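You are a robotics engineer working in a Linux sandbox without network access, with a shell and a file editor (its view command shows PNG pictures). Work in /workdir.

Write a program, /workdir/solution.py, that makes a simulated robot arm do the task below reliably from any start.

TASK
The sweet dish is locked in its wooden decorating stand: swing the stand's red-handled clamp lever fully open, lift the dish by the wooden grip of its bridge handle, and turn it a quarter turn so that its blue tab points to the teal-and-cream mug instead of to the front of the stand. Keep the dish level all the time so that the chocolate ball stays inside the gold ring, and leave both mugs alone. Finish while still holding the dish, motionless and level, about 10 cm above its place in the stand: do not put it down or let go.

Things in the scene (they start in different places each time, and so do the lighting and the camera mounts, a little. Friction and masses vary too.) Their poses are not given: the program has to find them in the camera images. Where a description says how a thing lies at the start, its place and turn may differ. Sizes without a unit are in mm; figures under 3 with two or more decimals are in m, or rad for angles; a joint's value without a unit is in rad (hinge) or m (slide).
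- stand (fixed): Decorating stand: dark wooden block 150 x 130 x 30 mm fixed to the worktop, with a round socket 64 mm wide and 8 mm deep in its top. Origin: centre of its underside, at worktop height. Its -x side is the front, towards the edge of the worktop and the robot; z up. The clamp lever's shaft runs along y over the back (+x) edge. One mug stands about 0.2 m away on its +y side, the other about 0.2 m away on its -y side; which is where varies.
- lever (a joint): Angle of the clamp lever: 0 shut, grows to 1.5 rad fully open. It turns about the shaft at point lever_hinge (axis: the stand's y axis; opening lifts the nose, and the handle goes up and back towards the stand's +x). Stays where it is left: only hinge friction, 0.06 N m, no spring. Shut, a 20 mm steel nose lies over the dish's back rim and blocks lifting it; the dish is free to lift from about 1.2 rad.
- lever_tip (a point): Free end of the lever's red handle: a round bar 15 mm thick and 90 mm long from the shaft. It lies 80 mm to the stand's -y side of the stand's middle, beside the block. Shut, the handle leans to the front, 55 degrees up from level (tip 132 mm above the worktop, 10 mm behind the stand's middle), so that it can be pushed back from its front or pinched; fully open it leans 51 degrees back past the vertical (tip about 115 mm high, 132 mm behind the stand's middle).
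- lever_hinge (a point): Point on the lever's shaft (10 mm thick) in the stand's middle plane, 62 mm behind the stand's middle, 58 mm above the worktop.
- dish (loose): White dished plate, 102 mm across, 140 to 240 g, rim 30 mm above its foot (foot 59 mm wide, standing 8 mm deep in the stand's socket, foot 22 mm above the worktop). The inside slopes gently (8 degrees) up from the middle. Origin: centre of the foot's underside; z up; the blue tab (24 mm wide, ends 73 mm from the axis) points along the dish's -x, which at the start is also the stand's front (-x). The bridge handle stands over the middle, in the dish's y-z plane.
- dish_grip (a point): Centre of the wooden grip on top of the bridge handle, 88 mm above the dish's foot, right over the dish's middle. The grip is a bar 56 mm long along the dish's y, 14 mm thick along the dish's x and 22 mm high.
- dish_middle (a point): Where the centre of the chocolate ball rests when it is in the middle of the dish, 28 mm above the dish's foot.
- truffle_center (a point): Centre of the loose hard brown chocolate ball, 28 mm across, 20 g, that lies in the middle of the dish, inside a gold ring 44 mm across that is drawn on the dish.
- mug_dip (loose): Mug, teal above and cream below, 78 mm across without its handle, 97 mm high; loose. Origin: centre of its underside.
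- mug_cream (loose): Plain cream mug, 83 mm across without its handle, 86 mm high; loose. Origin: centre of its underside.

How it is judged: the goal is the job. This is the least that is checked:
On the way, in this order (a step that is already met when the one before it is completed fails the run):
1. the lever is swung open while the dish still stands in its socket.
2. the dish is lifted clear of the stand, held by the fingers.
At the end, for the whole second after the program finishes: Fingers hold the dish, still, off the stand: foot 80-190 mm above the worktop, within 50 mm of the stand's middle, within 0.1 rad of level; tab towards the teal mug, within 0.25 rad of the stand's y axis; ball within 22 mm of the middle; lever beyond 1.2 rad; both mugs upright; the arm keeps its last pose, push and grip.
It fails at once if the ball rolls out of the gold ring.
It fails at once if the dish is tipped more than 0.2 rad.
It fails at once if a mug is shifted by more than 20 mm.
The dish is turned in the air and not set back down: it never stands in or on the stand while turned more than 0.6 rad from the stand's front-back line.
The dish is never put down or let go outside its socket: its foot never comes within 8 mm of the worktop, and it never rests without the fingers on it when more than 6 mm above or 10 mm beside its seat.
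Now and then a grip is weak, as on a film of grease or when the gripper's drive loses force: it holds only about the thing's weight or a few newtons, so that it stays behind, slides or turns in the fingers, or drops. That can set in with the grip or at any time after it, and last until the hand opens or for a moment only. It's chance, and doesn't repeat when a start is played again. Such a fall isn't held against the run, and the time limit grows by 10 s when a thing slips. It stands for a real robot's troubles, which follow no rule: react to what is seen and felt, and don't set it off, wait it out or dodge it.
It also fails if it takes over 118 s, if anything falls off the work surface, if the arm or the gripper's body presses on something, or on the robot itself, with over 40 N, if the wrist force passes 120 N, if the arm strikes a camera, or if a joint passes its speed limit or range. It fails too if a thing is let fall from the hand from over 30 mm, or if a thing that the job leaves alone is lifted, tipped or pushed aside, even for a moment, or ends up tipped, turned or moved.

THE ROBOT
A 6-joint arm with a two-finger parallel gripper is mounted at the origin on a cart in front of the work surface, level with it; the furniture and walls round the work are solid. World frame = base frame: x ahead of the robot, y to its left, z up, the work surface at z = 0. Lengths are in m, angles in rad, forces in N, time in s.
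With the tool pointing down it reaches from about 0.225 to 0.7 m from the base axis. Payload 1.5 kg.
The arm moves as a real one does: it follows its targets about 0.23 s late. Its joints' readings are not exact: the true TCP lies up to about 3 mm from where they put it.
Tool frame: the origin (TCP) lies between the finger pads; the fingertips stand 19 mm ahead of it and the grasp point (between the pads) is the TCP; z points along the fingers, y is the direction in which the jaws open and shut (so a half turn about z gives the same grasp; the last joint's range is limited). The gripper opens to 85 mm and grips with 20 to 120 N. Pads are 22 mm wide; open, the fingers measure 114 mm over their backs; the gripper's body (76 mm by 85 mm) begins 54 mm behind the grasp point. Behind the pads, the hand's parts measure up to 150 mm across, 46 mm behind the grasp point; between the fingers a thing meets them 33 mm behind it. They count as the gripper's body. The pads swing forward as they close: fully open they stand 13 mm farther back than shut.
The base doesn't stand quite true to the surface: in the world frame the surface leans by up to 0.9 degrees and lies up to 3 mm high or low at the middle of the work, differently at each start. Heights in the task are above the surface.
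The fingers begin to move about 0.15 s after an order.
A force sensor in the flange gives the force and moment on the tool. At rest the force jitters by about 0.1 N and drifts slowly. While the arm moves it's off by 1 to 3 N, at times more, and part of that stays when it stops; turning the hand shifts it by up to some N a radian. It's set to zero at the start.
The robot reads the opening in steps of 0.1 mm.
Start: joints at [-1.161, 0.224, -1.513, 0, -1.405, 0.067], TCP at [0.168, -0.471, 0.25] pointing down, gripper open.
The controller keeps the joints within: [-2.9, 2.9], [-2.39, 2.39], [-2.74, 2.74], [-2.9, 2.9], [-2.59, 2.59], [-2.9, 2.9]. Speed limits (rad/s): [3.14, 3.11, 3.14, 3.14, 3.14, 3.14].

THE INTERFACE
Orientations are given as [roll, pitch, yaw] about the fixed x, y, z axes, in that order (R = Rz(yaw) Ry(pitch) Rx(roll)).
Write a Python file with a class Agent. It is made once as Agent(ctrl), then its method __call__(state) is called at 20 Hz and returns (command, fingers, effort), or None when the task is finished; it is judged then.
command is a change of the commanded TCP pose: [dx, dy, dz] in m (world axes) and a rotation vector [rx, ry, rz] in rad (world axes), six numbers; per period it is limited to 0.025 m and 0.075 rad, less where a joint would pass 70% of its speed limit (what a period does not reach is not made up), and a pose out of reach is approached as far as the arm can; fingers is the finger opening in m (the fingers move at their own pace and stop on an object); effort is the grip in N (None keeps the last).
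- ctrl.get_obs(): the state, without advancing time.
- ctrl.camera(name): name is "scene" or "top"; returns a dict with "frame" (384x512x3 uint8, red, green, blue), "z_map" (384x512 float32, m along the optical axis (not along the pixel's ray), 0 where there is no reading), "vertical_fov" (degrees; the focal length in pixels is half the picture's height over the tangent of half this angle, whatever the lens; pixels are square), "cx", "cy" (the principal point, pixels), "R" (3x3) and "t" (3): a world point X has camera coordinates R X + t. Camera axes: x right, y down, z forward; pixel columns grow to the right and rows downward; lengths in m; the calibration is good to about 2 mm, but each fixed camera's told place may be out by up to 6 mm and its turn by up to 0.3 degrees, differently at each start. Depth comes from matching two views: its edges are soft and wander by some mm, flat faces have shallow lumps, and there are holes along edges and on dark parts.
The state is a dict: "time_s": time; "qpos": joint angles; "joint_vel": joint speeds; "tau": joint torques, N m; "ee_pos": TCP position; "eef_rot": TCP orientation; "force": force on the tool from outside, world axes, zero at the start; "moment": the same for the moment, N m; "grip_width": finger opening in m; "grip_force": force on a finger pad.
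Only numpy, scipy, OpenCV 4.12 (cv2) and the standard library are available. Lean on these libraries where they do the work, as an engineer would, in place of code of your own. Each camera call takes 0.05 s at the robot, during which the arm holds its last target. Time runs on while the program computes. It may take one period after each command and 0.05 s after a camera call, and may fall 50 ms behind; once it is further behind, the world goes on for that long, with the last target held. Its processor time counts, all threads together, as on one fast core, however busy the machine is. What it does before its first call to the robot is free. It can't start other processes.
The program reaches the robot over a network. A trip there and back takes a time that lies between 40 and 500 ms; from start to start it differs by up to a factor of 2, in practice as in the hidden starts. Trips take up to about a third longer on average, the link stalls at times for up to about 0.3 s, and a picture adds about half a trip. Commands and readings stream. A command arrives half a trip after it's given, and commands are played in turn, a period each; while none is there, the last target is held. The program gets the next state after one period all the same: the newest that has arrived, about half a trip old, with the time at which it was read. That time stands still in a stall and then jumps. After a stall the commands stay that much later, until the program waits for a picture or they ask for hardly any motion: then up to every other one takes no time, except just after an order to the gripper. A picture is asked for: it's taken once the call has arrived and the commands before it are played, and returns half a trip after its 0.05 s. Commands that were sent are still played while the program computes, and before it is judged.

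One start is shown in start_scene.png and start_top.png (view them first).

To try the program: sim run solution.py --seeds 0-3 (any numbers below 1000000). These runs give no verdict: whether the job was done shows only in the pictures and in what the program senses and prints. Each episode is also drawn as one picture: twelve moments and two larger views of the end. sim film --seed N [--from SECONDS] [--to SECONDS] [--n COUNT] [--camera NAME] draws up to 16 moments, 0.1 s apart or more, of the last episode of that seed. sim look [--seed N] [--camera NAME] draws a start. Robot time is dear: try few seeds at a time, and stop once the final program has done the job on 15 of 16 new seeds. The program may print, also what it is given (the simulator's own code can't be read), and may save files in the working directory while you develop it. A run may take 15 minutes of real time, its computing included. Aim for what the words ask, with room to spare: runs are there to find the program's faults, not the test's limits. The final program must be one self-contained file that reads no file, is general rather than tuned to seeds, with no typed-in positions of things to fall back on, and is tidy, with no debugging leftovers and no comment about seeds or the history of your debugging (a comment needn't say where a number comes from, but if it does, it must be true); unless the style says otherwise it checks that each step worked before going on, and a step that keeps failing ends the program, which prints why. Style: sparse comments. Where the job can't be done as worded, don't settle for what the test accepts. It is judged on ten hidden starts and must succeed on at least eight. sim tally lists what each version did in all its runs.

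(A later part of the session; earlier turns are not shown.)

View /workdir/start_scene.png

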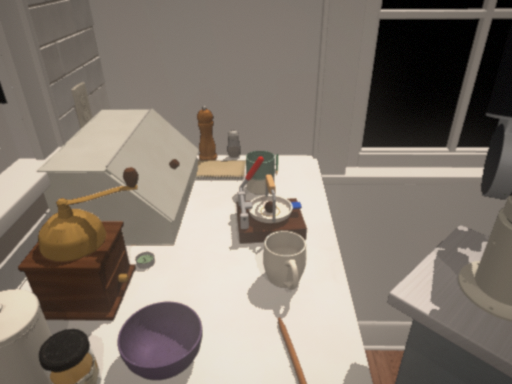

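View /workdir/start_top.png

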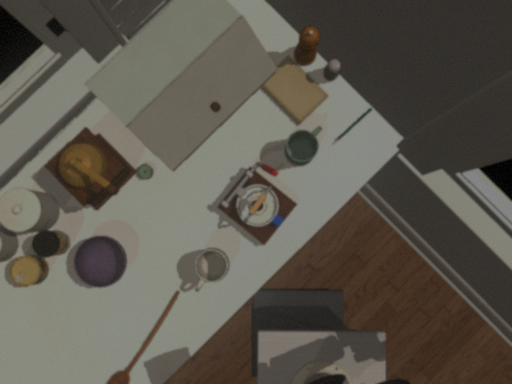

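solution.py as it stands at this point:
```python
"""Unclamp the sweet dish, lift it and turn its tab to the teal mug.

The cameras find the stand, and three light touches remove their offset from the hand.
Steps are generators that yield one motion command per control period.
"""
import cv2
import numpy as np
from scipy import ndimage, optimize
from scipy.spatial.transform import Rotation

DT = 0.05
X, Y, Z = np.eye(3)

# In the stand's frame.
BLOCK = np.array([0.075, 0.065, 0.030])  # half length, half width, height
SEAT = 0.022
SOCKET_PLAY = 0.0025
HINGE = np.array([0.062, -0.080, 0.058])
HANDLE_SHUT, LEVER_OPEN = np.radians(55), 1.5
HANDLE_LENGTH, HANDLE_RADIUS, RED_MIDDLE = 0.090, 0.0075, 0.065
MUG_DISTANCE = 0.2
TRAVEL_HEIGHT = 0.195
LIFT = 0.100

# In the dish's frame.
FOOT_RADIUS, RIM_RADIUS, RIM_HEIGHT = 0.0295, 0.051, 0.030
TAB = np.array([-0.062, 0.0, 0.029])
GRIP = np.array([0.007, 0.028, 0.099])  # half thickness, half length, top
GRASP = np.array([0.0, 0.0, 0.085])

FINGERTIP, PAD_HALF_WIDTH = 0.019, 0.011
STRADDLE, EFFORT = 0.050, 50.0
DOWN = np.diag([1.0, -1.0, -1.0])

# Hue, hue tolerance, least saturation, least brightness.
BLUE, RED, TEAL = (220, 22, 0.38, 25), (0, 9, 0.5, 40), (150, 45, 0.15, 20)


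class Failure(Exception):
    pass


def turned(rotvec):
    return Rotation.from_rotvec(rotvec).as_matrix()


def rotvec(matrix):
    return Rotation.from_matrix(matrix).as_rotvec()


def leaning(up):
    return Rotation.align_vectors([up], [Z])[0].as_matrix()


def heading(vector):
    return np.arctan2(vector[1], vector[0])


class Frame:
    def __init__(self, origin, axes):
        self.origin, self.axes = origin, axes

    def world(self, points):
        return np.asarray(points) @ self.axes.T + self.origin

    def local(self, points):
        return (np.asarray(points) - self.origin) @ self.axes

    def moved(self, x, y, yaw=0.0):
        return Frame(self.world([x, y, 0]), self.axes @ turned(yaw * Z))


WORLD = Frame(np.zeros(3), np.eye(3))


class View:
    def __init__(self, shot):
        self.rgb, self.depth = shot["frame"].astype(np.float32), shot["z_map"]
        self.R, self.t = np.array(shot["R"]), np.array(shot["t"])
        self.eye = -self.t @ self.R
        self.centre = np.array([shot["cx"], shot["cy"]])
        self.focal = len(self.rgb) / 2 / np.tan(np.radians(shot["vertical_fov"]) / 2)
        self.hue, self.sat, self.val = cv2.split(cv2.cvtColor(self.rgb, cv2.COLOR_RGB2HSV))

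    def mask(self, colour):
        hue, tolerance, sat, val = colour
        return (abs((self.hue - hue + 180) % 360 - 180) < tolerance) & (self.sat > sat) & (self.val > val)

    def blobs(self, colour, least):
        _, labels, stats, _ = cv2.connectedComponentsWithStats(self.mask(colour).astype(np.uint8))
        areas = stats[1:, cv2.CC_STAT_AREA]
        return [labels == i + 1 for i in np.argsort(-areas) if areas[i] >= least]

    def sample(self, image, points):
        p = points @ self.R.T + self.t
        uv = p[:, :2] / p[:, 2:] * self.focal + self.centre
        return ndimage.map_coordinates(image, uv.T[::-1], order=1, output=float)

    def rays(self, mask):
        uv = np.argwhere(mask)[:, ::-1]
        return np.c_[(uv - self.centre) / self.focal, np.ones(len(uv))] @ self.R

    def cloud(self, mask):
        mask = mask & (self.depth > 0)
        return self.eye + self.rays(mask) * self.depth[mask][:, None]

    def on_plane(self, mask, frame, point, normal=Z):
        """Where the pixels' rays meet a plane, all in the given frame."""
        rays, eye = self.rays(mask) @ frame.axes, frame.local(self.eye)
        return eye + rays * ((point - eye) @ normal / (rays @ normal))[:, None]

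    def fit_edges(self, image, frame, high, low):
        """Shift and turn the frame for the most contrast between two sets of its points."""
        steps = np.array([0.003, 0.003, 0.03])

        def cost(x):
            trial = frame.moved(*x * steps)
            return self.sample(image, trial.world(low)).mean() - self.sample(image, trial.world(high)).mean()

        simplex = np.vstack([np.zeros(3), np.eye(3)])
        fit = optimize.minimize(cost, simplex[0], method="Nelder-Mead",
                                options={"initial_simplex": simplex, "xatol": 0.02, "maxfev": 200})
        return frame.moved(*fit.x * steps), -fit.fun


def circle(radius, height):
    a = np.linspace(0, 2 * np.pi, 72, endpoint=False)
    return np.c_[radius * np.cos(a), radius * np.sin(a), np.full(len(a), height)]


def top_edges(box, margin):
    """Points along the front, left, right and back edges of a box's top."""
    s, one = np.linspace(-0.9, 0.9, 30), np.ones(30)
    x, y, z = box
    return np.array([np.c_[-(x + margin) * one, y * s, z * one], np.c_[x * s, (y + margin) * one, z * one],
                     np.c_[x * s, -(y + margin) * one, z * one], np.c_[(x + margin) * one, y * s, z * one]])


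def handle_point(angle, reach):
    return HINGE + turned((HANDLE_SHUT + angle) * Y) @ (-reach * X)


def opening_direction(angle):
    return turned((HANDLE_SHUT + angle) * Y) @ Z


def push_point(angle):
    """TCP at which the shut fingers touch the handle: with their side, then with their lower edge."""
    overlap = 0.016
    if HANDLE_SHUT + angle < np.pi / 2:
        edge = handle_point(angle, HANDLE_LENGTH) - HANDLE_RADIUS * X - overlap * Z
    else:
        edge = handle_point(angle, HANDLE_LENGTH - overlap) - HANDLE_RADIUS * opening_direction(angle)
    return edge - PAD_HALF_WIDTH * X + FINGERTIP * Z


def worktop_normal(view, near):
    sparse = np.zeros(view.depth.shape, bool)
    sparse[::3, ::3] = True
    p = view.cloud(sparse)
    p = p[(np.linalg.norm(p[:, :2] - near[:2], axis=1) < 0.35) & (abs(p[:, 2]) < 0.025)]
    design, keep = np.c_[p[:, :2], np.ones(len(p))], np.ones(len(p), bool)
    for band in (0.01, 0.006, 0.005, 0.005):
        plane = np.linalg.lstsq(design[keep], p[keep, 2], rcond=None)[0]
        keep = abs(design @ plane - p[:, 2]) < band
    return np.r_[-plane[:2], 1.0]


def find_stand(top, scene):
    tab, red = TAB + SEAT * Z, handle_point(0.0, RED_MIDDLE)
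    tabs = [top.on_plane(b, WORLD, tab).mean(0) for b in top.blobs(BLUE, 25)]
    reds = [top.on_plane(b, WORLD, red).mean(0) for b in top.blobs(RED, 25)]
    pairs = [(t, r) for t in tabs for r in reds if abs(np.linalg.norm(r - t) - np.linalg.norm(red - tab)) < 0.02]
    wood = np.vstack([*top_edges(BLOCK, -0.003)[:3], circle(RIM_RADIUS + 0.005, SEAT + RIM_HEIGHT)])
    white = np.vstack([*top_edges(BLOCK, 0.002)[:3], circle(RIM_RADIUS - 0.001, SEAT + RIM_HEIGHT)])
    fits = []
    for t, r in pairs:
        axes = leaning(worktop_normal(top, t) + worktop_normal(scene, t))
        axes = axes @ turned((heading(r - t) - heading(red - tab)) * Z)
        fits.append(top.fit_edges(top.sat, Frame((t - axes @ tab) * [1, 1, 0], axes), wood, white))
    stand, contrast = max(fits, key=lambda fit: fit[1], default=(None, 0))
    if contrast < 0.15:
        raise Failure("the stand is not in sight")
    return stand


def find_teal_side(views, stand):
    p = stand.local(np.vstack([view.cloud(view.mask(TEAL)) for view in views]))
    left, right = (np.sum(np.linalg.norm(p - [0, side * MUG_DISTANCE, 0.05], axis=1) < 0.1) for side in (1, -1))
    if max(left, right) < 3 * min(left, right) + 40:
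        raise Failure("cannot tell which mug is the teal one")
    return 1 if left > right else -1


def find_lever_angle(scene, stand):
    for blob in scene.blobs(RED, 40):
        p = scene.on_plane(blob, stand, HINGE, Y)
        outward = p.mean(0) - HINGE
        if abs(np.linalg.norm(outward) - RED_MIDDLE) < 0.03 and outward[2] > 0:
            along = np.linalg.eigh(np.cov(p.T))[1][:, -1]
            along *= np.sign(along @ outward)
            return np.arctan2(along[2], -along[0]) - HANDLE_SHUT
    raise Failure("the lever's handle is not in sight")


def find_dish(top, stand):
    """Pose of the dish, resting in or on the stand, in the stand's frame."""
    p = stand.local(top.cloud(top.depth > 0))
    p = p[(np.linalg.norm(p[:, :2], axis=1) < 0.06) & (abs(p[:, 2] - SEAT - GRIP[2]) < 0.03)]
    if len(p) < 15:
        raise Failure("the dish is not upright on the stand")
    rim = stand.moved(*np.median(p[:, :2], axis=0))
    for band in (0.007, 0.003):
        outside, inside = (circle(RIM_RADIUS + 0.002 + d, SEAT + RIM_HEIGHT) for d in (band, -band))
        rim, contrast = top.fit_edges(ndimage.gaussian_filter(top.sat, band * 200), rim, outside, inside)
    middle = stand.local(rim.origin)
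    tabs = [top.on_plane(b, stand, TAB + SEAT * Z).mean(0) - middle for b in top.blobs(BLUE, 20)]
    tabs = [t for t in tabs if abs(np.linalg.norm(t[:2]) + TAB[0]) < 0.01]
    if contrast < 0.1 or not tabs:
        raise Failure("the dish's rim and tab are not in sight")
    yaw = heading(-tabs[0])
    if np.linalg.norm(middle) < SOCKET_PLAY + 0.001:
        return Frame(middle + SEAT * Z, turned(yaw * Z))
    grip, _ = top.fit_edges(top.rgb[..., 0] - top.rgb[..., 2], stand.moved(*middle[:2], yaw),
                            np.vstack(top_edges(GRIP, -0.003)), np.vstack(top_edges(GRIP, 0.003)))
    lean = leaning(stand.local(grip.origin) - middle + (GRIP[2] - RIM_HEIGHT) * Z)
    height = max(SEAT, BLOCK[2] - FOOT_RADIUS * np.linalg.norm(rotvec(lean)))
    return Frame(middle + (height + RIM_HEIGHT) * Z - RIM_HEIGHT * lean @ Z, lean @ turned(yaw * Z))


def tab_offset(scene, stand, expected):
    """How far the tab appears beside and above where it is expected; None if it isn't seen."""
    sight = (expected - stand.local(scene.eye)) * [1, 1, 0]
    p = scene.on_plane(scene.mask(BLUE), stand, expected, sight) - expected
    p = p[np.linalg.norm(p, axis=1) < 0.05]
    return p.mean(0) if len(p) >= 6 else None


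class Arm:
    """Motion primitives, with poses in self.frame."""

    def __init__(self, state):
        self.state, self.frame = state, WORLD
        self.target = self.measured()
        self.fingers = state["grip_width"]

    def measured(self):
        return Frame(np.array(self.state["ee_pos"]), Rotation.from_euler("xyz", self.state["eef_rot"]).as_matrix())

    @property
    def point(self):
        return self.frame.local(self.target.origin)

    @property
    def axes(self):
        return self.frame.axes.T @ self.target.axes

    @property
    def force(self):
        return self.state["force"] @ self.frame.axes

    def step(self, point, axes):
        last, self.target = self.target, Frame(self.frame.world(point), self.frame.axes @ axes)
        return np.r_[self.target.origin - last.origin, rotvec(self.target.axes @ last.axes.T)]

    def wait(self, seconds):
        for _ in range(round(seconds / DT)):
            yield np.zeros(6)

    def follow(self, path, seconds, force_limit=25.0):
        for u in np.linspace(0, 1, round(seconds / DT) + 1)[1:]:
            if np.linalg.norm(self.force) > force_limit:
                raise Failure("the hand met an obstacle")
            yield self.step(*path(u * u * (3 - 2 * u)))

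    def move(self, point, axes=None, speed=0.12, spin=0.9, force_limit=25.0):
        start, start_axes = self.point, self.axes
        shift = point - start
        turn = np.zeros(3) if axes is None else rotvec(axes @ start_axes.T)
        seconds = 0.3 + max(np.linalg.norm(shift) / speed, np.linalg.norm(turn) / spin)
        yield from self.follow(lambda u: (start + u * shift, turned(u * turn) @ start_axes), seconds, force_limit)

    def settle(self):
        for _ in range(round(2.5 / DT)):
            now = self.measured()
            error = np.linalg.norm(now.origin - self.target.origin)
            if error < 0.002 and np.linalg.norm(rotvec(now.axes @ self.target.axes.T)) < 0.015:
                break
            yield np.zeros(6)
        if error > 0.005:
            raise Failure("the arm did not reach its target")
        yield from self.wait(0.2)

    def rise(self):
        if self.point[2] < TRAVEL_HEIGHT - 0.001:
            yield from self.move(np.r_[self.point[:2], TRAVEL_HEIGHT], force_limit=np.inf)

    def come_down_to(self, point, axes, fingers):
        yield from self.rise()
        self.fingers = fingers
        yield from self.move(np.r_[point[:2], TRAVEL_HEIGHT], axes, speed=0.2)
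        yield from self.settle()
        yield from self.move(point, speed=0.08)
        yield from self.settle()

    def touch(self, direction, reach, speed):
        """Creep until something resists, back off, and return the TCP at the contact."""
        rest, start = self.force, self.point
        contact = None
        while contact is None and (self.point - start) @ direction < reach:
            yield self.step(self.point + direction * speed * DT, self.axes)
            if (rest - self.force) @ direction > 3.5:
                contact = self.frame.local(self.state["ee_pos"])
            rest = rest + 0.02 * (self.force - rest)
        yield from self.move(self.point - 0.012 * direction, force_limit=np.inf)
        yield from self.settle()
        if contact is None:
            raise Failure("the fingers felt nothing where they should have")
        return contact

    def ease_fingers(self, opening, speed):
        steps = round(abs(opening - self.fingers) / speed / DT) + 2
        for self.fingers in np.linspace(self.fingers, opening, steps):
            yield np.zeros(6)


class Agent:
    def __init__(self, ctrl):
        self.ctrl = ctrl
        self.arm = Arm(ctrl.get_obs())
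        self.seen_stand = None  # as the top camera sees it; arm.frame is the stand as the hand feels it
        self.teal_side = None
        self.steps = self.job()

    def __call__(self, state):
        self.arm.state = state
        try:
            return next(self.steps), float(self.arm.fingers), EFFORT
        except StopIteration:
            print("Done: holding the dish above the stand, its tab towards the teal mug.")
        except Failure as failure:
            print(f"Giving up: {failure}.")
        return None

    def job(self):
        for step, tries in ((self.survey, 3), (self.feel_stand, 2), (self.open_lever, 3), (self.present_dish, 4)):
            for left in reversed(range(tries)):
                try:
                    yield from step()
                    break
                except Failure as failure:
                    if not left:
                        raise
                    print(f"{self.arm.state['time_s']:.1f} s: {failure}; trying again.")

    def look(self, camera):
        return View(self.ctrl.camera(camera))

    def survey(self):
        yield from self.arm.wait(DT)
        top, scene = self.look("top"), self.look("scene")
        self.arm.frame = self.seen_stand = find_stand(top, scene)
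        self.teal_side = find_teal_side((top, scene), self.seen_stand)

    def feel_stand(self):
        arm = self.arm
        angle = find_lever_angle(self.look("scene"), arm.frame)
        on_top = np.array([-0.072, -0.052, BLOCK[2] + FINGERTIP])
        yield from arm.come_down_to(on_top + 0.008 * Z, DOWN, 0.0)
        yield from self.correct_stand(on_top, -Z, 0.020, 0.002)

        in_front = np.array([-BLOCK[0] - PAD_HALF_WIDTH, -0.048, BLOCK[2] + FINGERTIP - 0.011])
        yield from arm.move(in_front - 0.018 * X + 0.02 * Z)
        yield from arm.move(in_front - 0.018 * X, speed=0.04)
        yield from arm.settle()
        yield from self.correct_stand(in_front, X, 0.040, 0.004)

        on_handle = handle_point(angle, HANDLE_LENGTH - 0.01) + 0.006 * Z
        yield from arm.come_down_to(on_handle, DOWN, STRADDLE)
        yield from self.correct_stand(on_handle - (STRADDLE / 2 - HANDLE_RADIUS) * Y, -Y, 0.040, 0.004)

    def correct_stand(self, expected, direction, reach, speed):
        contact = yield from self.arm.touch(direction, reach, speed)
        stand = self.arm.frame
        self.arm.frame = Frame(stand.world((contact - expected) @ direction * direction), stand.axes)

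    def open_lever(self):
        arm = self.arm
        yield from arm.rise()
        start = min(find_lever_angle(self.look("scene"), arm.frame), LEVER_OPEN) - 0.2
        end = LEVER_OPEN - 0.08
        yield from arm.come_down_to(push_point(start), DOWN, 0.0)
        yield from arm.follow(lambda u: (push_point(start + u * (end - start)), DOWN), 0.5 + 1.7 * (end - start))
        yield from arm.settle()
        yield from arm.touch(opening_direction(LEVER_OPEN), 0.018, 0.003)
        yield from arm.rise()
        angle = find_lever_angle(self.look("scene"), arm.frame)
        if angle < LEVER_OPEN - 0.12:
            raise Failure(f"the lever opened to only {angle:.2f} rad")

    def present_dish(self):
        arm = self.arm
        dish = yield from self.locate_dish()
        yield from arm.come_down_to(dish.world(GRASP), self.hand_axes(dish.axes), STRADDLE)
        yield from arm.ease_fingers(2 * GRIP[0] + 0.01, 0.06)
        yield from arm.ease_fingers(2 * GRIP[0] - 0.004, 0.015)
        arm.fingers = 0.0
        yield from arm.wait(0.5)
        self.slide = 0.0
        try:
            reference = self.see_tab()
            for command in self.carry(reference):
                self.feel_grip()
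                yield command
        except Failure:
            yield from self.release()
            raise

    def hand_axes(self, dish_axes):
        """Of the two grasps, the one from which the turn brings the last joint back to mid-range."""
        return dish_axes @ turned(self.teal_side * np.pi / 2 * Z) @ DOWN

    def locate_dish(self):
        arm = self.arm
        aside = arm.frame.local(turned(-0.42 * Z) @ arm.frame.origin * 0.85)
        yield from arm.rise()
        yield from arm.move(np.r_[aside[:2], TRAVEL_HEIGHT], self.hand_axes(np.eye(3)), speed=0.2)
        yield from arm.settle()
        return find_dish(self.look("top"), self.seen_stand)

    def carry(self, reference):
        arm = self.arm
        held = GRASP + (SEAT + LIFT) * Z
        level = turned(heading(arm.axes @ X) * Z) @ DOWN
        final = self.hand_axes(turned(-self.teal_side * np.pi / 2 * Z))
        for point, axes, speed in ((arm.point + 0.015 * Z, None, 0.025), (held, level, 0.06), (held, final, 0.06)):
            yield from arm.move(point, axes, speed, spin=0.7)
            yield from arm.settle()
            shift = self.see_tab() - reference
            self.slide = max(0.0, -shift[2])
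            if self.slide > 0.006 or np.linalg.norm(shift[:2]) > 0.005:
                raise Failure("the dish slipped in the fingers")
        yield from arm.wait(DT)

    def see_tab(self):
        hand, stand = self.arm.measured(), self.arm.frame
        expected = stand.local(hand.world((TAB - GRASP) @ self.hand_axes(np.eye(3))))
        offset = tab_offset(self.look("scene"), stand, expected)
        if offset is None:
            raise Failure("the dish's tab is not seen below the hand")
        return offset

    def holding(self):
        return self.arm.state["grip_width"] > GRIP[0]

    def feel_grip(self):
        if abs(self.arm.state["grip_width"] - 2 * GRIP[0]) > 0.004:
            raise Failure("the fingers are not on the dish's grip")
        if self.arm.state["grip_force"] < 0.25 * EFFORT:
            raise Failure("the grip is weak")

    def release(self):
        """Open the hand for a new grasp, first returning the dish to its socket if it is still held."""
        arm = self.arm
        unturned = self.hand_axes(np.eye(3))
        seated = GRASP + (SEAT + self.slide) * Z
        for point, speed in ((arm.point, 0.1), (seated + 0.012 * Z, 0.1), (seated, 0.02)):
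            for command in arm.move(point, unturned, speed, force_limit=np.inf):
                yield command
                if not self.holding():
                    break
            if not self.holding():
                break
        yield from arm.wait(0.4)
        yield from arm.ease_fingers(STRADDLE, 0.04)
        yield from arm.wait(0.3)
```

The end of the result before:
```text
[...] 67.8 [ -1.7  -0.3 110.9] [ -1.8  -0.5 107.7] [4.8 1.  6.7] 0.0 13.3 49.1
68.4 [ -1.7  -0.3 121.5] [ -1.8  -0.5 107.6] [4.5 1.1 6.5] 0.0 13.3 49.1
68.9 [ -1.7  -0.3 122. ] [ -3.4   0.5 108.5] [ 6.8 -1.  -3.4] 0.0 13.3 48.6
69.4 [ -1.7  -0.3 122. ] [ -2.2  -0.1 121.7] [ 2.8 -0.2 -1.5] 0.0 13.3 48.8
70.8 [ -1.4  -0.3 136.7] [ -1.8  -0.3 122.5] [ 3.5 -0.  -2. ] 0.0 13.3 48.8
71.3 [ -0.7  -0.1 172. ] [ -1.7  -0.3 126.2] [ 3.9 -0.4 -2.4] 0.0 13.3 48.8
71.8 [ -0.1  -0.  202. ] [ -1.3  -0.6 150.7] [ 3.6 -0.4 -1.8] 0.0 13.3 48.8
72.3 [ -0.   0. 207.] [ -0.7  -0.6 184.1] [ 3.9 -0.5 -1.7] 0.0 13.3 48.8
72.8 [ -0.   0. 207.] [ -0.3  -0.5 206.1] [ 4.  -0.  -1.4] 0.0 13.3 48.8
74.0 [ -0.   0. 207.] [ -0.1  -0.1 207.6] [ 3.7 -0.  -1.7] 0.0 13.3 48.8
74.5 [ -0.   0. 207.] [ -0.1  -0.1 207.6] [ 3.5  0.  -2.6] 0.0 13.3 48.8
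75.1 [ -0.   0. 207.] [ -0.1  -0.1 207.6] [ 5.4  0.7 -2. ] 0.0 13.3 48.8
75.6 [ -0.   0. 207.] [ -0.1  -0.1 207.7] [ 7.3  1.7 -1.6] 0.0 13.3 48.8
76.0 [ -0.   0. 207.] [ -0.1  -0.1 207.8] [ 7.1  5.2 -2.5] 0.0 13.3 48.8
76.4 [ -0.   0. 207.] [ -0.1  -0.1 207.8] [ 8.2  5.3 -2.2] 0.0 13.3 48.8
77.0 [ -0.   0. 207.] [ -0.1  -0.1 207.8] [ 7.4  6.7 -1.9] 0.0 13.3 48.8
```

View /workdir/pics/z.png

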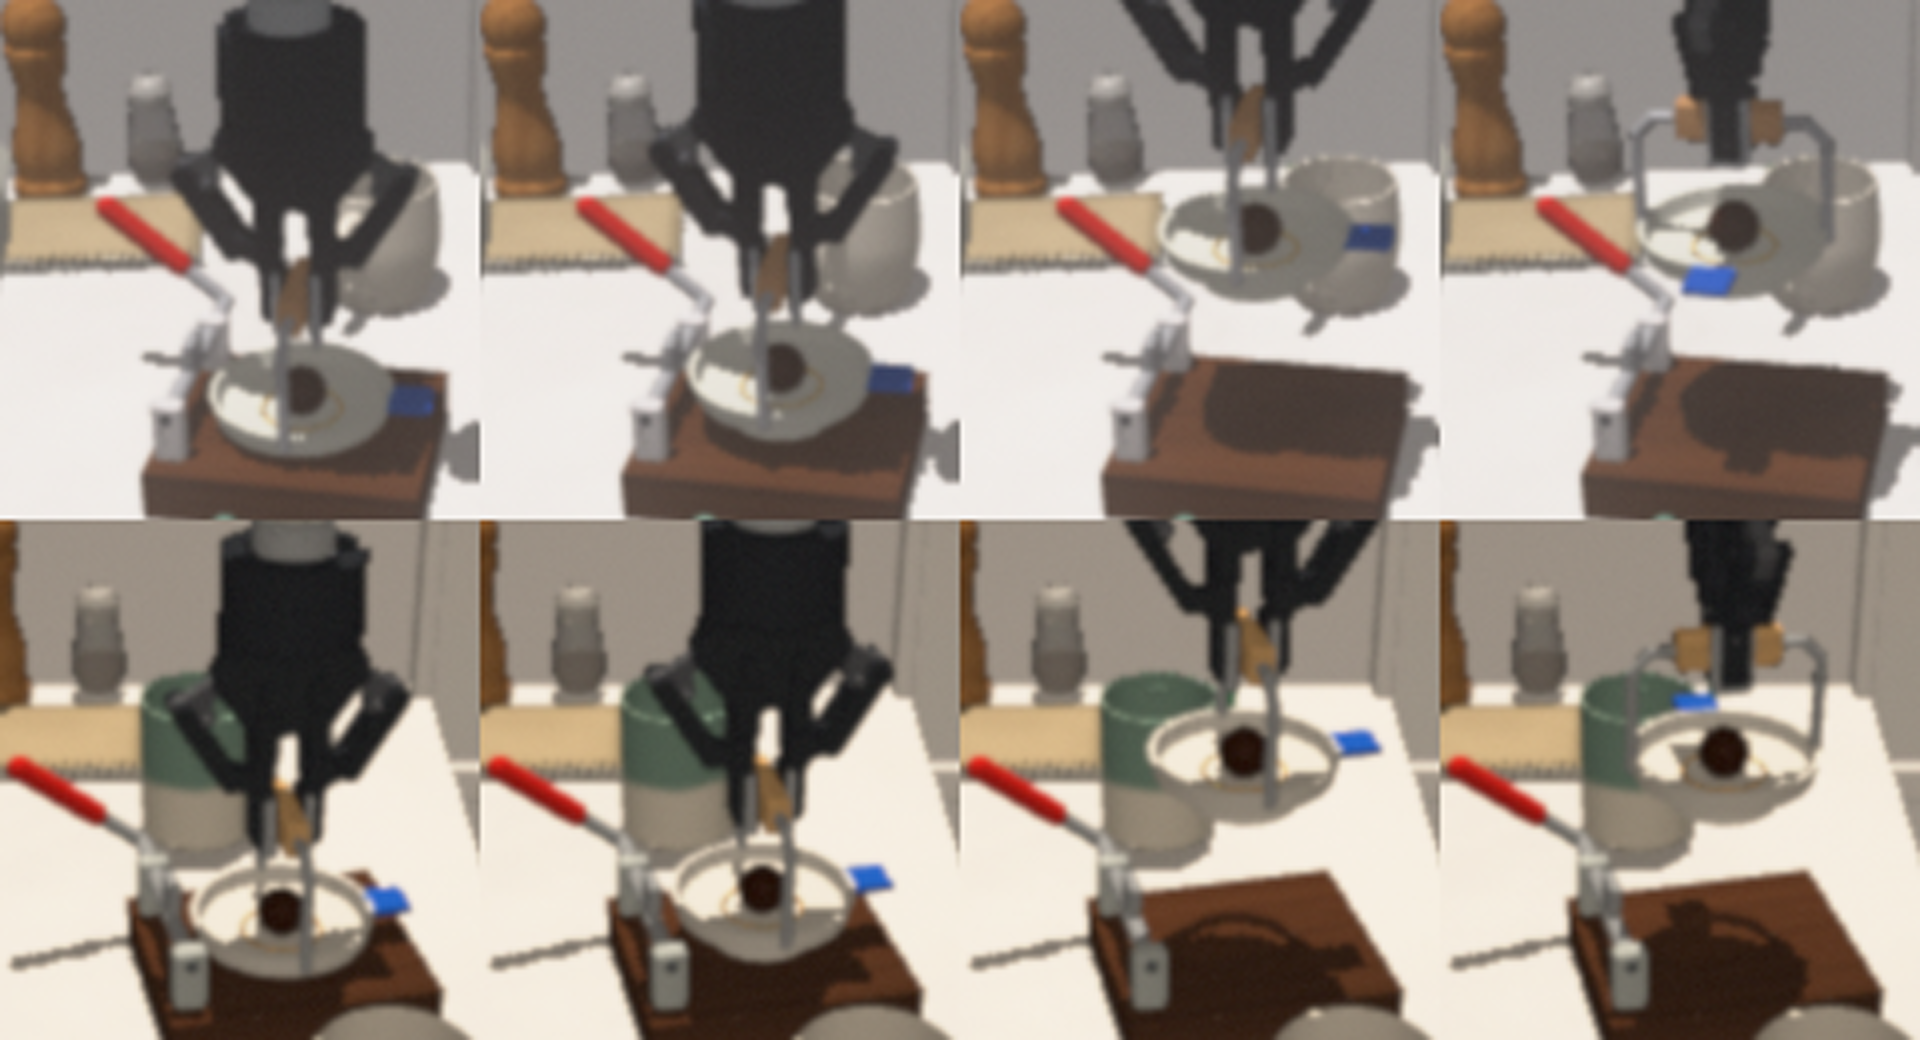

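```bash
cd /workdir; cat > ed.py <<'E'
s=open('solution.py').read()
def rep(a,b):
    global s
    assert s.count(a)==1,a
    s=s.replace(a,b)
def between(a,b,new):
    global s
    i=s.index(a); j=s.index(b,i) if b else len(s)
    s=s[:i]+new+s[j:]
rep("0.0, 0.085])","0.0, 0.087])")
rep("(220, 22, 0.38, 25)","(222, 25, 0.28, 25)")
between("    def follow(","    def settle(",'''    def follow(self, path, seconds, force_limit=FORCE_LIMIT):
        rest = self.force
        for u in np.linspace(0, 1, round(seconds / DT) + 1)[1:]:
            if np.linalg.norm(self.force - rest) > force_limit and self.force @ self.force > rest @ rest:
                raise Failure("the hand met an obstacle")
            yield self.step(*path(u * u * (3 - 2 * u)))

    def move(self, point, axes=None, speed=0.12, spin=0.9, force_limit=FORCE_LIMIT):
        start, start_axes = self.point, self.axes
        shift = point - start
        turn = np.zeros(3) if axes is None else rotvec(axes @ start_axes.T)
        seconds = 0.3 + max(np.linalg.norm(shift) / speed, np.linalg.norm(turn) / spin)
        force_limit += FORCE_DRIFT_PER_RAD * np.linalg.norm(turn)
        yield from self.follow(lambda u: (start + u * shift, turned(u * turn) @ start_axes), seconds, force_limit)

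''')
rep("DOWN = np.diag","TOUCH_FORCE, FORCE_LIMIT, FORCE_DRIFT_PER_RAD = 3.5, 18.0, 5.0\nDOWN = np.diag")
rep("""axes, speed=0.2)
        yield from self.settle()
""","""axes, speed=0.2)
        yield from self.wait(0.2)
""")
between("    def touch(","        yield from self.move(self.point - 0.012",'''    def creep(self, direction, reach, speed):
        """Advance until something resists; returns the TCP at the contact, or None."""
        rest, start = self.force, self.point
        while (self.point - start) @ direction < reach:
            yield self.step(self.point + direction * speed * DT, self.axes)
            if (rest - self.force) @ direction > TOUCH_FORCE:
                return self.frame.local(self.state["ee_pos"])
            rest = rest + 0.02 * (self.force - rest)
        return None

    def touch(self, direction, reach, speed):
        contact = yield from self.creep(direction, reach, speed)
''')
rep("        self.teal_side = None\n","        self.teal_side = self.lever_angle = None\n")
rep("""self.seen_stand)

    def feel_stand(self):
        arm = self.arm
        angle = find_lever_angle(self.look("scene"), arm.frame)
""","""self.seen_stand)
        self.lever_angle = find_lever_angle(scene, self.seen_stand)

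    def feel_stand(self):
        arm = self.arm
""")
rep("handle_point(angle, HANDLE_LENGTH - 0.01)","handle_point(self.lever_angle, HANDLE_LENGTH - 0.01)")
between("        yield from arm.rise()\n        start = min","        yield from arm.come_down_to(push","        start, end = self.lever_angle - 0.2, LEVER_OPEN - 0.03\n")
between('''        angle = find_lever_angle(self.look("scene"), arm.frame)''',"    def present_dish",'''        self.lever_angle = find_lever_angle(self.look("scene"), arm.frame)
        if self.lever_angle < LEVER_OPEN - 0.12:
            raise Failure(f"the lever opened to only {self.lever_angle:.2f} rad")

''')
between("        self.slide = 0.0","    def hand_axes",'''        reference = self.see_tab()
        try:
            for command in self.carry(reference):
                self.feel_grip()
                yield command
        except Failure:
            for command in self.put_back(dish, reference):
                if arm.state["grip_width"] < GRIP[0]:
                    break
                yield command
            yield from arm.ease_fingers(STRADDLE, 0.04)
            yield from arm.wait(0.3)
            raise

''')
between("            shift = self.see_tab() - reference",None,'''            shift = self.tab_shift(reference)
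            if shift is None:
                raise Failure("the dish's tab is not seen below the hand")
            if shift[2] < -0.005 or np.linalg.norm(shift[:2]) > 0.005:
                raise Failure("the dish slipped in the fingers")
        yield from arm.wait(0.2)
        later = self.tab_shift(reference)
        if later is None or np.linalg.norm(later - shift) > 0.002:
            raise Failure("the dish is creeping in the fingers")
        yield from arm.wait(0.1)

    def see_tab(self):
        hand, stand = self.arm.target, self.arm.frame
        expected = stand.local(hand.world((TAB - GRASP) @ self.hand_axes(np.eye(3))))
        return tab_offset(self.look("scene"), stand, expected)

    def tab_shift(self, reference):
        offset = self.see_tab()
        return None if offset is None or reference is None else offset - reference

    def feel_grip(self):
        if abs(self.arm.state["grip_width"] - 2 * GRIP[0]) > 0.004:
            raise Failure("the fingers are not on the dish's grip")
        if self.arm.state["grip_force"] < 0.25 * EFFORT:
            raise Failure("the grip is weak")

    def put_back(self, dish, reference):
        """Return a badly held dish to where it was taken from, for a new grasp."""
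        arm = self.arm
        grasp = dish.world(GRASP)
        height = np.clip(arm.point[2] - grasp[2], 0.0, 0.04)
        yield from arm.move(arm.point, self.hand_axes(dish.axes), force_limit=np.inf)
        yield from arm.move(grasp + height * Z, force_limit=np.inf)
        shift = self.tab_shift(reference)
        gap = height + min(shift[2], 0.0) if shift is not None else height
        slow = min(gap, BLOCK[2] - SEAT + 0.002)
        yield from arm.move(arm.point - (gap - slow) * Z, speed=0.06, force_limit=np.inf)
        yield from arm.creep(-Z, slow, 0.005)
''')
rep("""        yield from arm.wait(0.5)
        reference = self.see_tab()
""","""        yield from arm.wait(0.5)
        reference = self.see_tab()
        yield from arm.wait(DT)
""")
open('solution.py','w').write(s)
E
python3 ed.py; cat solution.py dev_tail.py > dev.py; sim run dev.py --seeds 2-7
```

```text
seed 2: ran (73.52 s)
  peaks (forces smoothed over 0.04 s; joint_speed as a share of its limit): {'wrist_N': 23.42, 'joint_speed': 0.28}
  printed:
    0.0 find_teal_side -1
    0.0 find_lever_angle 0.046
    48.3 find_lever_angle 1.518
    52.3 find_dish [-0.5  0.6 22. ] [ 0.   0.  -2.6]
    59.1 tab_offset [ -0.2  -0.  -13. ]
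    61.9 tab_offset [ -0.2  -0.  -13.6]
    65.3 tab_offset [  1.    0.1 -13.2]
    69.7 tab_offset [-1.4 -0.3 -8.5]
    70.8 tab_offset [-0.9 -0.2 -8.6]
    Done: holding the dish above the stand, its tab towards the teal mug.
    1979860 offset [-3.4  0.1  0.5] w 0.0133 f 48.8 q6 1.51
seed 3: ran (69.51 s)
  peaks (forces smoothed over 0.04 s; joint_speed as a share of its limit): {'wrist_N': 17.58, 'joint_speed': 0.42}
  printed:
    0.0 find_teal_side 1
    0.0 find_lever_angle 0.036
    47.6 find_lever_angle 1.503
    51.0 find_dish [-1.3 -0.1 22. ] [ 0.  0. -2.]
    57.4 tab_offset [ 1.4 -0.1 -3.7]
    59.7 tab_offset [ 1.  -0.1 -2.6]
    62.6 tab_offset [ 0.7 -0.  -2.4]
    66.4 tab_offset [ 1.2  0.  -1.2]
    67.2 tab_offset [ 1.1  0.  -1.7]
    Done: holding the dish above the stand, its tab towards the teal mug.
    1890575 offset [ 5.2  1.1 -1.8] w 0.0133 f 48.8 q6 2.24
seed 4: ran (66.74 s)
  peaks (forces smoothed over 0.04 s; joint_speed as a share of its limit): {'wrist_N': 16.76, 'joint_speed': 0.41}
  printed:
    0.0 find_teal_side 1
    0.0 find_lever_angle 0.085
    45.5 find_lever_angle 1.523
    49.0 find_dish [-0.9 -0.2 22. ] [ 0.   0.  -2.2]
    55.3 tab_offset [-1.2 -0.1 -3.7]
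    57.4 tab_offset [-1.2 -0.2 -4.1]
    60.3 tab_offset [ 0.   0.  -2.8]
    64.0 tab_offset [-1.9 -0.4 -0.4]
    64.6 tab_offset [-1.2 -0.3 -0.3]
    Done: holding the dish above the stand, its tab towards the teal mug.
    1897874 offset [ 5.  -5.8  3.8] w 0.0133 f 48.8 q6 2.04
seed 5: ran (68.89 s)
  peaks (forces smoothed over 0.04 s; joint_speed as a share of its limit): {'wrist_N': 19.25, 'joint_speed': 0.29}
  printed:
    0.0 find_teal_side -1
    0.0 find_lever_angle 0.061
    46.6 find_lever_angle 1.500
    50.0 find_dish [-1.7  0.1 22. ] [ 0.   0.  -2.7]
    56.6 tab_offset [ 2.7  0.2 -0.9]
    58.9 tab_offset [ 2.8  0.2 -1.2]
    61.8 tab_offset [ 3.3  0.2 -0.7]
    65.8 tab_offset [1.9 0.3 1.6]
    66.6 tab_offset [2.1 0.3 1.4]
    Done: holding the dish above the stand, its tab towards the teal mug.
    1898767 offset [ 2.2 -1.4  1.2] w 0.0133 f 48.8 q6 1.55
seed 6: ran (66.93 s)
  peaks (forces smoothed over 0.04 s; joint_speed as a share of its limit): {'wrist_N': 20.05, 'joint_speed': 0.3}
  printed:
    0.0 find_teal_side -1
    0.0 find_lever_angle 0.073
    45.0 find_lever_angle 1.514
    48.6 find_dish [-0.2  0.2 22. ] [ 0.  0. -1.]
    55.0 tab_offset [ 3.8 -0.1 -0.1]
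    57.2 tab_offset [ 4.1 -0.1  0.1]
    60.2 tab_offset [ 3.1 -0.1 -0. ]
    64.0 tab_offset [1.1 0.1 3.1]
    64.8 tab_offset [1.1 0.1 3.1]
    Done: holding the dish above the stand, its tab towards the teal mug.
    1628224 offset [ 1.8 -0.4  3.1] w 0.0133 f 48.8 q6 1.35
seed 7: ran (67.55 s)
  peaks (forces smoothed over 0.04 s; joint_speed as a share of its limit): {'wrist_N': 20.06, 'joint_speed': 0.3}
  printed:
    0.0 find_teal_side -1
    0.0 find_lever_angle 0.024
    45.5 find_lever_angle 1.513
    48.9 find_dish [-1.1  0.6 22. ] [0.  0.  2.8]
    55.4 tab_offset [-3.3 -0.5 -9.1]
    57.7 tab_offset [-3.9 -0.6 -9.4]
    60.5 tab_offset [-1.9 -0.3 -8.6]
    64.5 tab_offset [-6.3 -1.4 -5.5]
    65.3 tab_offset [-5.8 -1.3 -5.4]
    Done: holding the dish above the stand, its tab towards the teal mug.
    1652618 offset [-0.3 -1.2  3.3] w 0.0133 f 48.8 q6 1.38
seed 2 drawn, picture: /workdir/pics/film_15_2.png
seed 3 drawn, picture: /workdir/pics/film_15_3.png
seed 4 drawn, picture: /workdir/pics/film_15_4.png
seed 5 drawn, picture: /workdir/pics/film_15_5.png
seed 6 drawn, picture: /workdir/pics/film_15_6.png
seed 7 drawn, picture: /workdir/pics/film_15_7.png
6 run
```

```bash
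cd /workdir; cat > v7.py <<'E'
from solution import *
import pickle,sys
rows=[]
for n in sys.argv[1:]:
    log,sh,o,a,so,side=pickle.load(open(f'data/r_{n}.pkl','rb'));S=Frame(o,a)
    col=[]
    for c,s,st in [sh[-3],sh[-1]]:
        v=View(s);p=v.R@S.world([0,0,.175])+v.t;u,w=(p[:2]/p[2]*v.focal+v.centre).astype(int)
        col.append(s['frame'][w-35:w+35,u-36:u+44,::-1]); m=v.mask(BLUE)[w-35:w+35,u-36:u+44]
    x=col[-1].copy();x[m]=(0,255,0);col.append(x);print(m.sum())
    rows.append(np.vstack(col))
cv2.imwrite('pics/z.png',cv2.resize(np.hstack(rows),None,fx=4,fy=4,interpolation=cv2.INTER_CUBIC))
E
python3 v7.py 1979860 1890575 1897874 1898767 1628224 1652618
```

View /workdir/pics/z.png

```text
49
89
80
65
46
48
```

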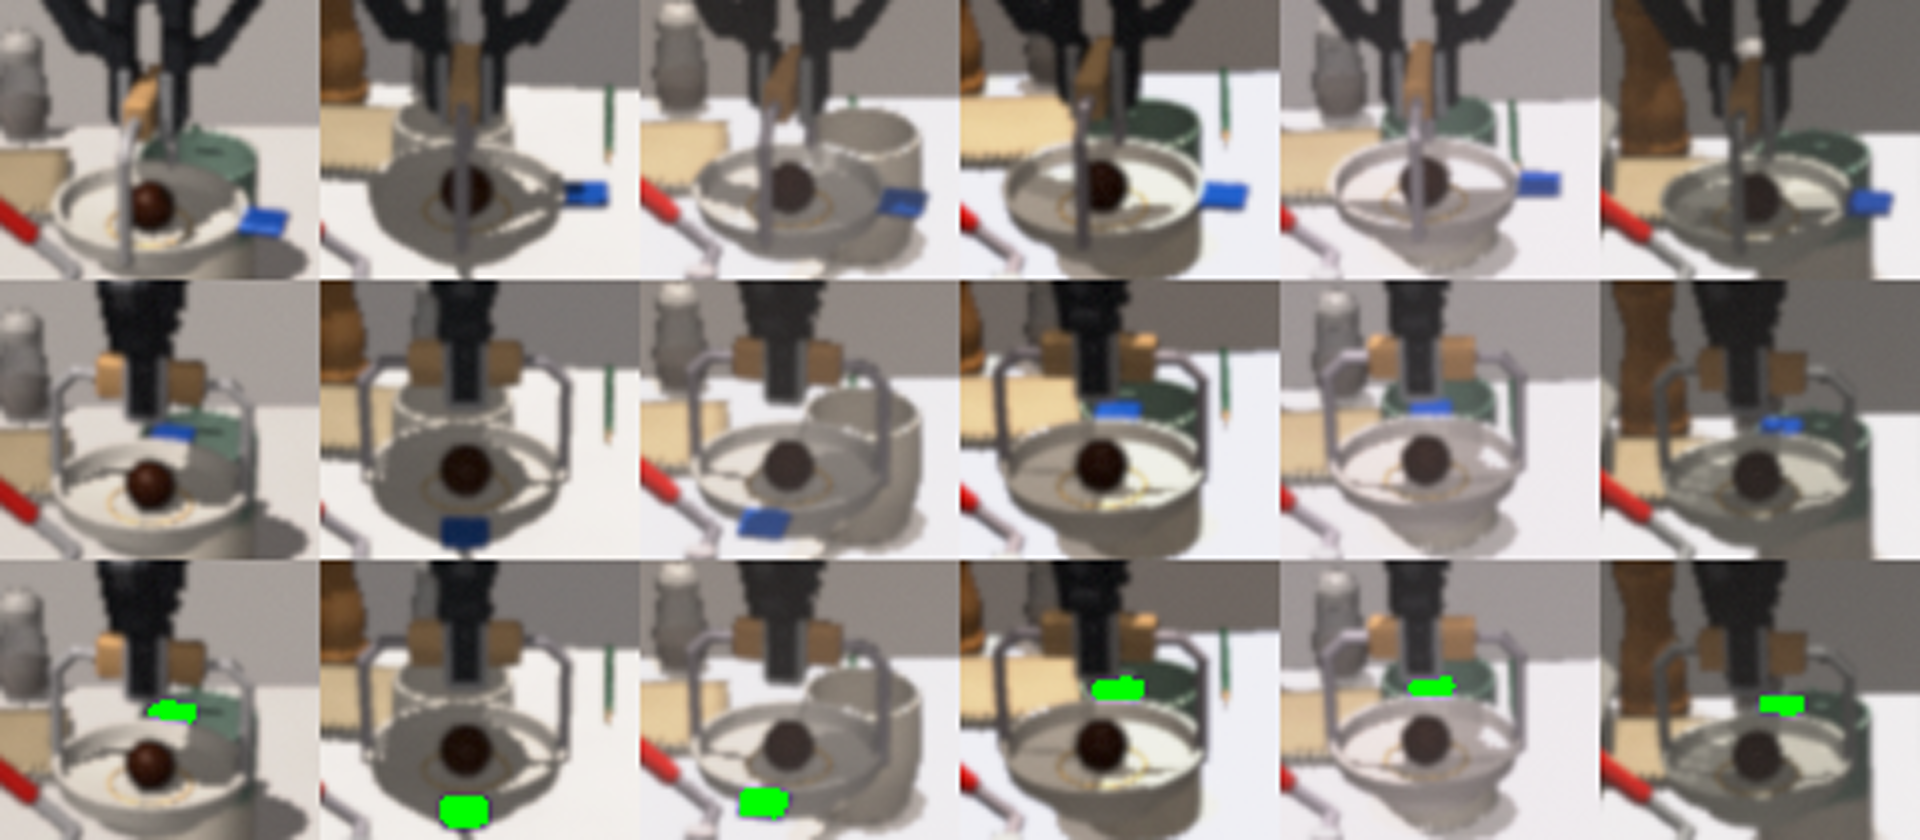

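```bash
cd /workdir; sed -i 's/np.linalg.norm(shift\[:2\]) > 0.005/np.linalg.norm(shift[:2]) > 0.006/' solution.py; cat > inj.py <<'E'
_B=Agent
class Agent(_B):
    n=0; k=None
    def carry(s,ref):
        s.n+=1; s.k=0
        for c in _B.carry(s,ref):
            s.k+=1
            if s.n==1: s.arm.fingers=0.018
            yield c
    def feel_grip(s):
        if s.n==1: return
        if s.n==2 and abs(heading(s.arm.axes@X))<0.3: raise Failure('injected weak signal')
        _B.feel_grip(s)
E
cat solution.py dev_tail.py inj.py > dev2.py; sim run dev2.py --seeds 8; cat solution.py dev_tail.py > dev.py; sim run dev.py --seeds 9-12
```

```text
seed 8: stopped at 118.01 s: out of time (118.01 s)
  peaks (forces smoothed over 0.04 s; joint_speed as a share of its limit): {'wrist_N': 18.83, 'joint_speed': 0.43}
  printed:
    0.0 find_teal_side 1
    0.0 find_lever_angle 0.136
    48.5 find_lever_angle 1.501
    52.2 find_dish [-0.2 -0.2 22. ] [ 0.   0.  -0.8]
    58.9 tab_offset [ 0.9 -0.1 -0.1]
    61.2 tab_offset [  0.7  -0.1 -15.1]
    62.6 tab_offset [  0.7  -0.1 -15.1]
    64.8 s: the dish slipped in the fingers; trying again.
    68.0 find_dish [-1.8 -0.3 22. ] [ 0.   0.  -0.9]
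    74.5 tab_offset [ 1.9 -0.3  0.1]
    77.1 tab_offset [ 1.3 -0.2  0.4]
    80.1 tab_offset [ 1.8 -0.3  0.5]
    85.0 tab_offset [ 2.4 -0.4 13.8]
    90.1 s: injected weak signal; trying again.
    95.2 find_dish [-2.7 -0.1 22. ] [0. 0. 1.]
    103.6 tab_offset [ 2.2 -0.4  1.3]
    107.9 tab_offset [ 1.9 -0.3  2. ]
    112.9 tab_offset [ 2.  -0.3  2.1]
seed 8 drawn, picture: /workdir/pics/film_16_8.png
1 run
seed 9: ran (73.91 s)
  peaks (forces smoothed over 0.04 s; joint_speed as a share of its limit): {'wrist_N': 21.34, 'joint_speed': 0.3}
  printed:
    0.0 find_teal_side -1
    0.0 find_lever_angle 0.092
    48.6 find_lever_angle 1.493
    52.7 find_dish [-0.1  0.6 22. ] [ 0.  0. -0.]
    59.5 tab_offset [-2.5  0.3 -6.5]
    62.3 tab_offset [-2.5  0.3 -7.1]
    65.7 tab_offset [-3.3  0.4 -5.6]
    70.0 tab_offset [-2.8  0.  -3.9]
    71.2 tab_offset [-2.8  0.  -4.4]
    Done: holding the dish above the stand, its tab towards the teal mug.
    1960228 offset [-4.6  1.6 -0.1] w 0.0133 f 48.8 q6 1.36
seed 10: ran (74.27 s)
  peaks (forces smoothed over 0.04 s; joint_speed as a share of its limit): {'wrist_N': 22.63, 'joint_speed': 0.28}
  printed:
    0.0 find_teal_side -1
    0.0 find_lever_angle 0.011
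    49.0 find_lever_angle 1.521
    53.2 find_dish [-0.7 -0.2 22. ] [0.  0.  2.8]
    60.1 tab_offset [-0.7 -0.1 -3.4]
    62.9 tab_offset [ 0.1  0.  -4. ]
    66.2 tab_offset [-0.4 -0.  -2.8]
    70.5 tab_offset [-1.8 -0.3  0.7]
    71.5 tab_offset [-1.2 -0.2  0.4]
    Done: holding the dish above the stand, its tab towards the teal mug.
    1757023 offset [-0.8 -3.6  2.7] w 0.0133 f 48.8 q6 1.39
seed 11: ran (70.63 s)
  peaks (forces smoothed over 0.04 s; joint_speed as a share of its limit): {'wrist_N': 18.14, 'joint_speed': 0.29}
  printed:
    0.0 find_teal_side -1
    0.0 find_lever_angle 0.115
    49.2 find_lever_angle 1.484
    52.7 find_dish [-1.4  0.6 22. ] [ 0.   0.  -3.7]
    59.0 tab_offset [-3.4 -0.4 -6.9]
    61.2 tab_offset [-3.5 -0.4 -7.2]
    64.0 tab_offset [-2.4 -0.3 -5.8]
    67.8 tab_offset [-5.  -0.9 -2. ]
    68.5 tab_offset [-4.8 -0.9 -2. ]
    Done: holding the dish above the stand, its tab towards the teal mug.
    1809661 offset [ 8.4 -5.7 -2.5] w 0.0133 f 48.8 q6 1.52
seed 12: ran (5.48 s)
  peaks (forces smoothed over 0.04 s; joint_speed as a share of its limit): {'wrist_N': 0.02, 'joint_speed': 0.0}
  printed:
    0.0 find_teal_side 1
    0.0 s: the lever's handle is not in sight; trying again.
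    1.3 find_teal_side 1
    1.3 s: the lever's handle is not in sight; trying again.
    2.7 find_teal_side 1
    Giving up: the lever's handle is not in sight.
    1666191 offset [0. 0. 0.] w 0.0854 f 0.0 q6 0.07
seed 9 drawn, picture: /workdir/pics/film_20_9.png
seed 10 drawn, picture: /workdir/pics/film_20_10.png
seed 11 drawn, picture: /workdir/pics/film_20_11.png
seed 12 drawn, picture: /workdir/pics/film_20_12.png
4 run
```

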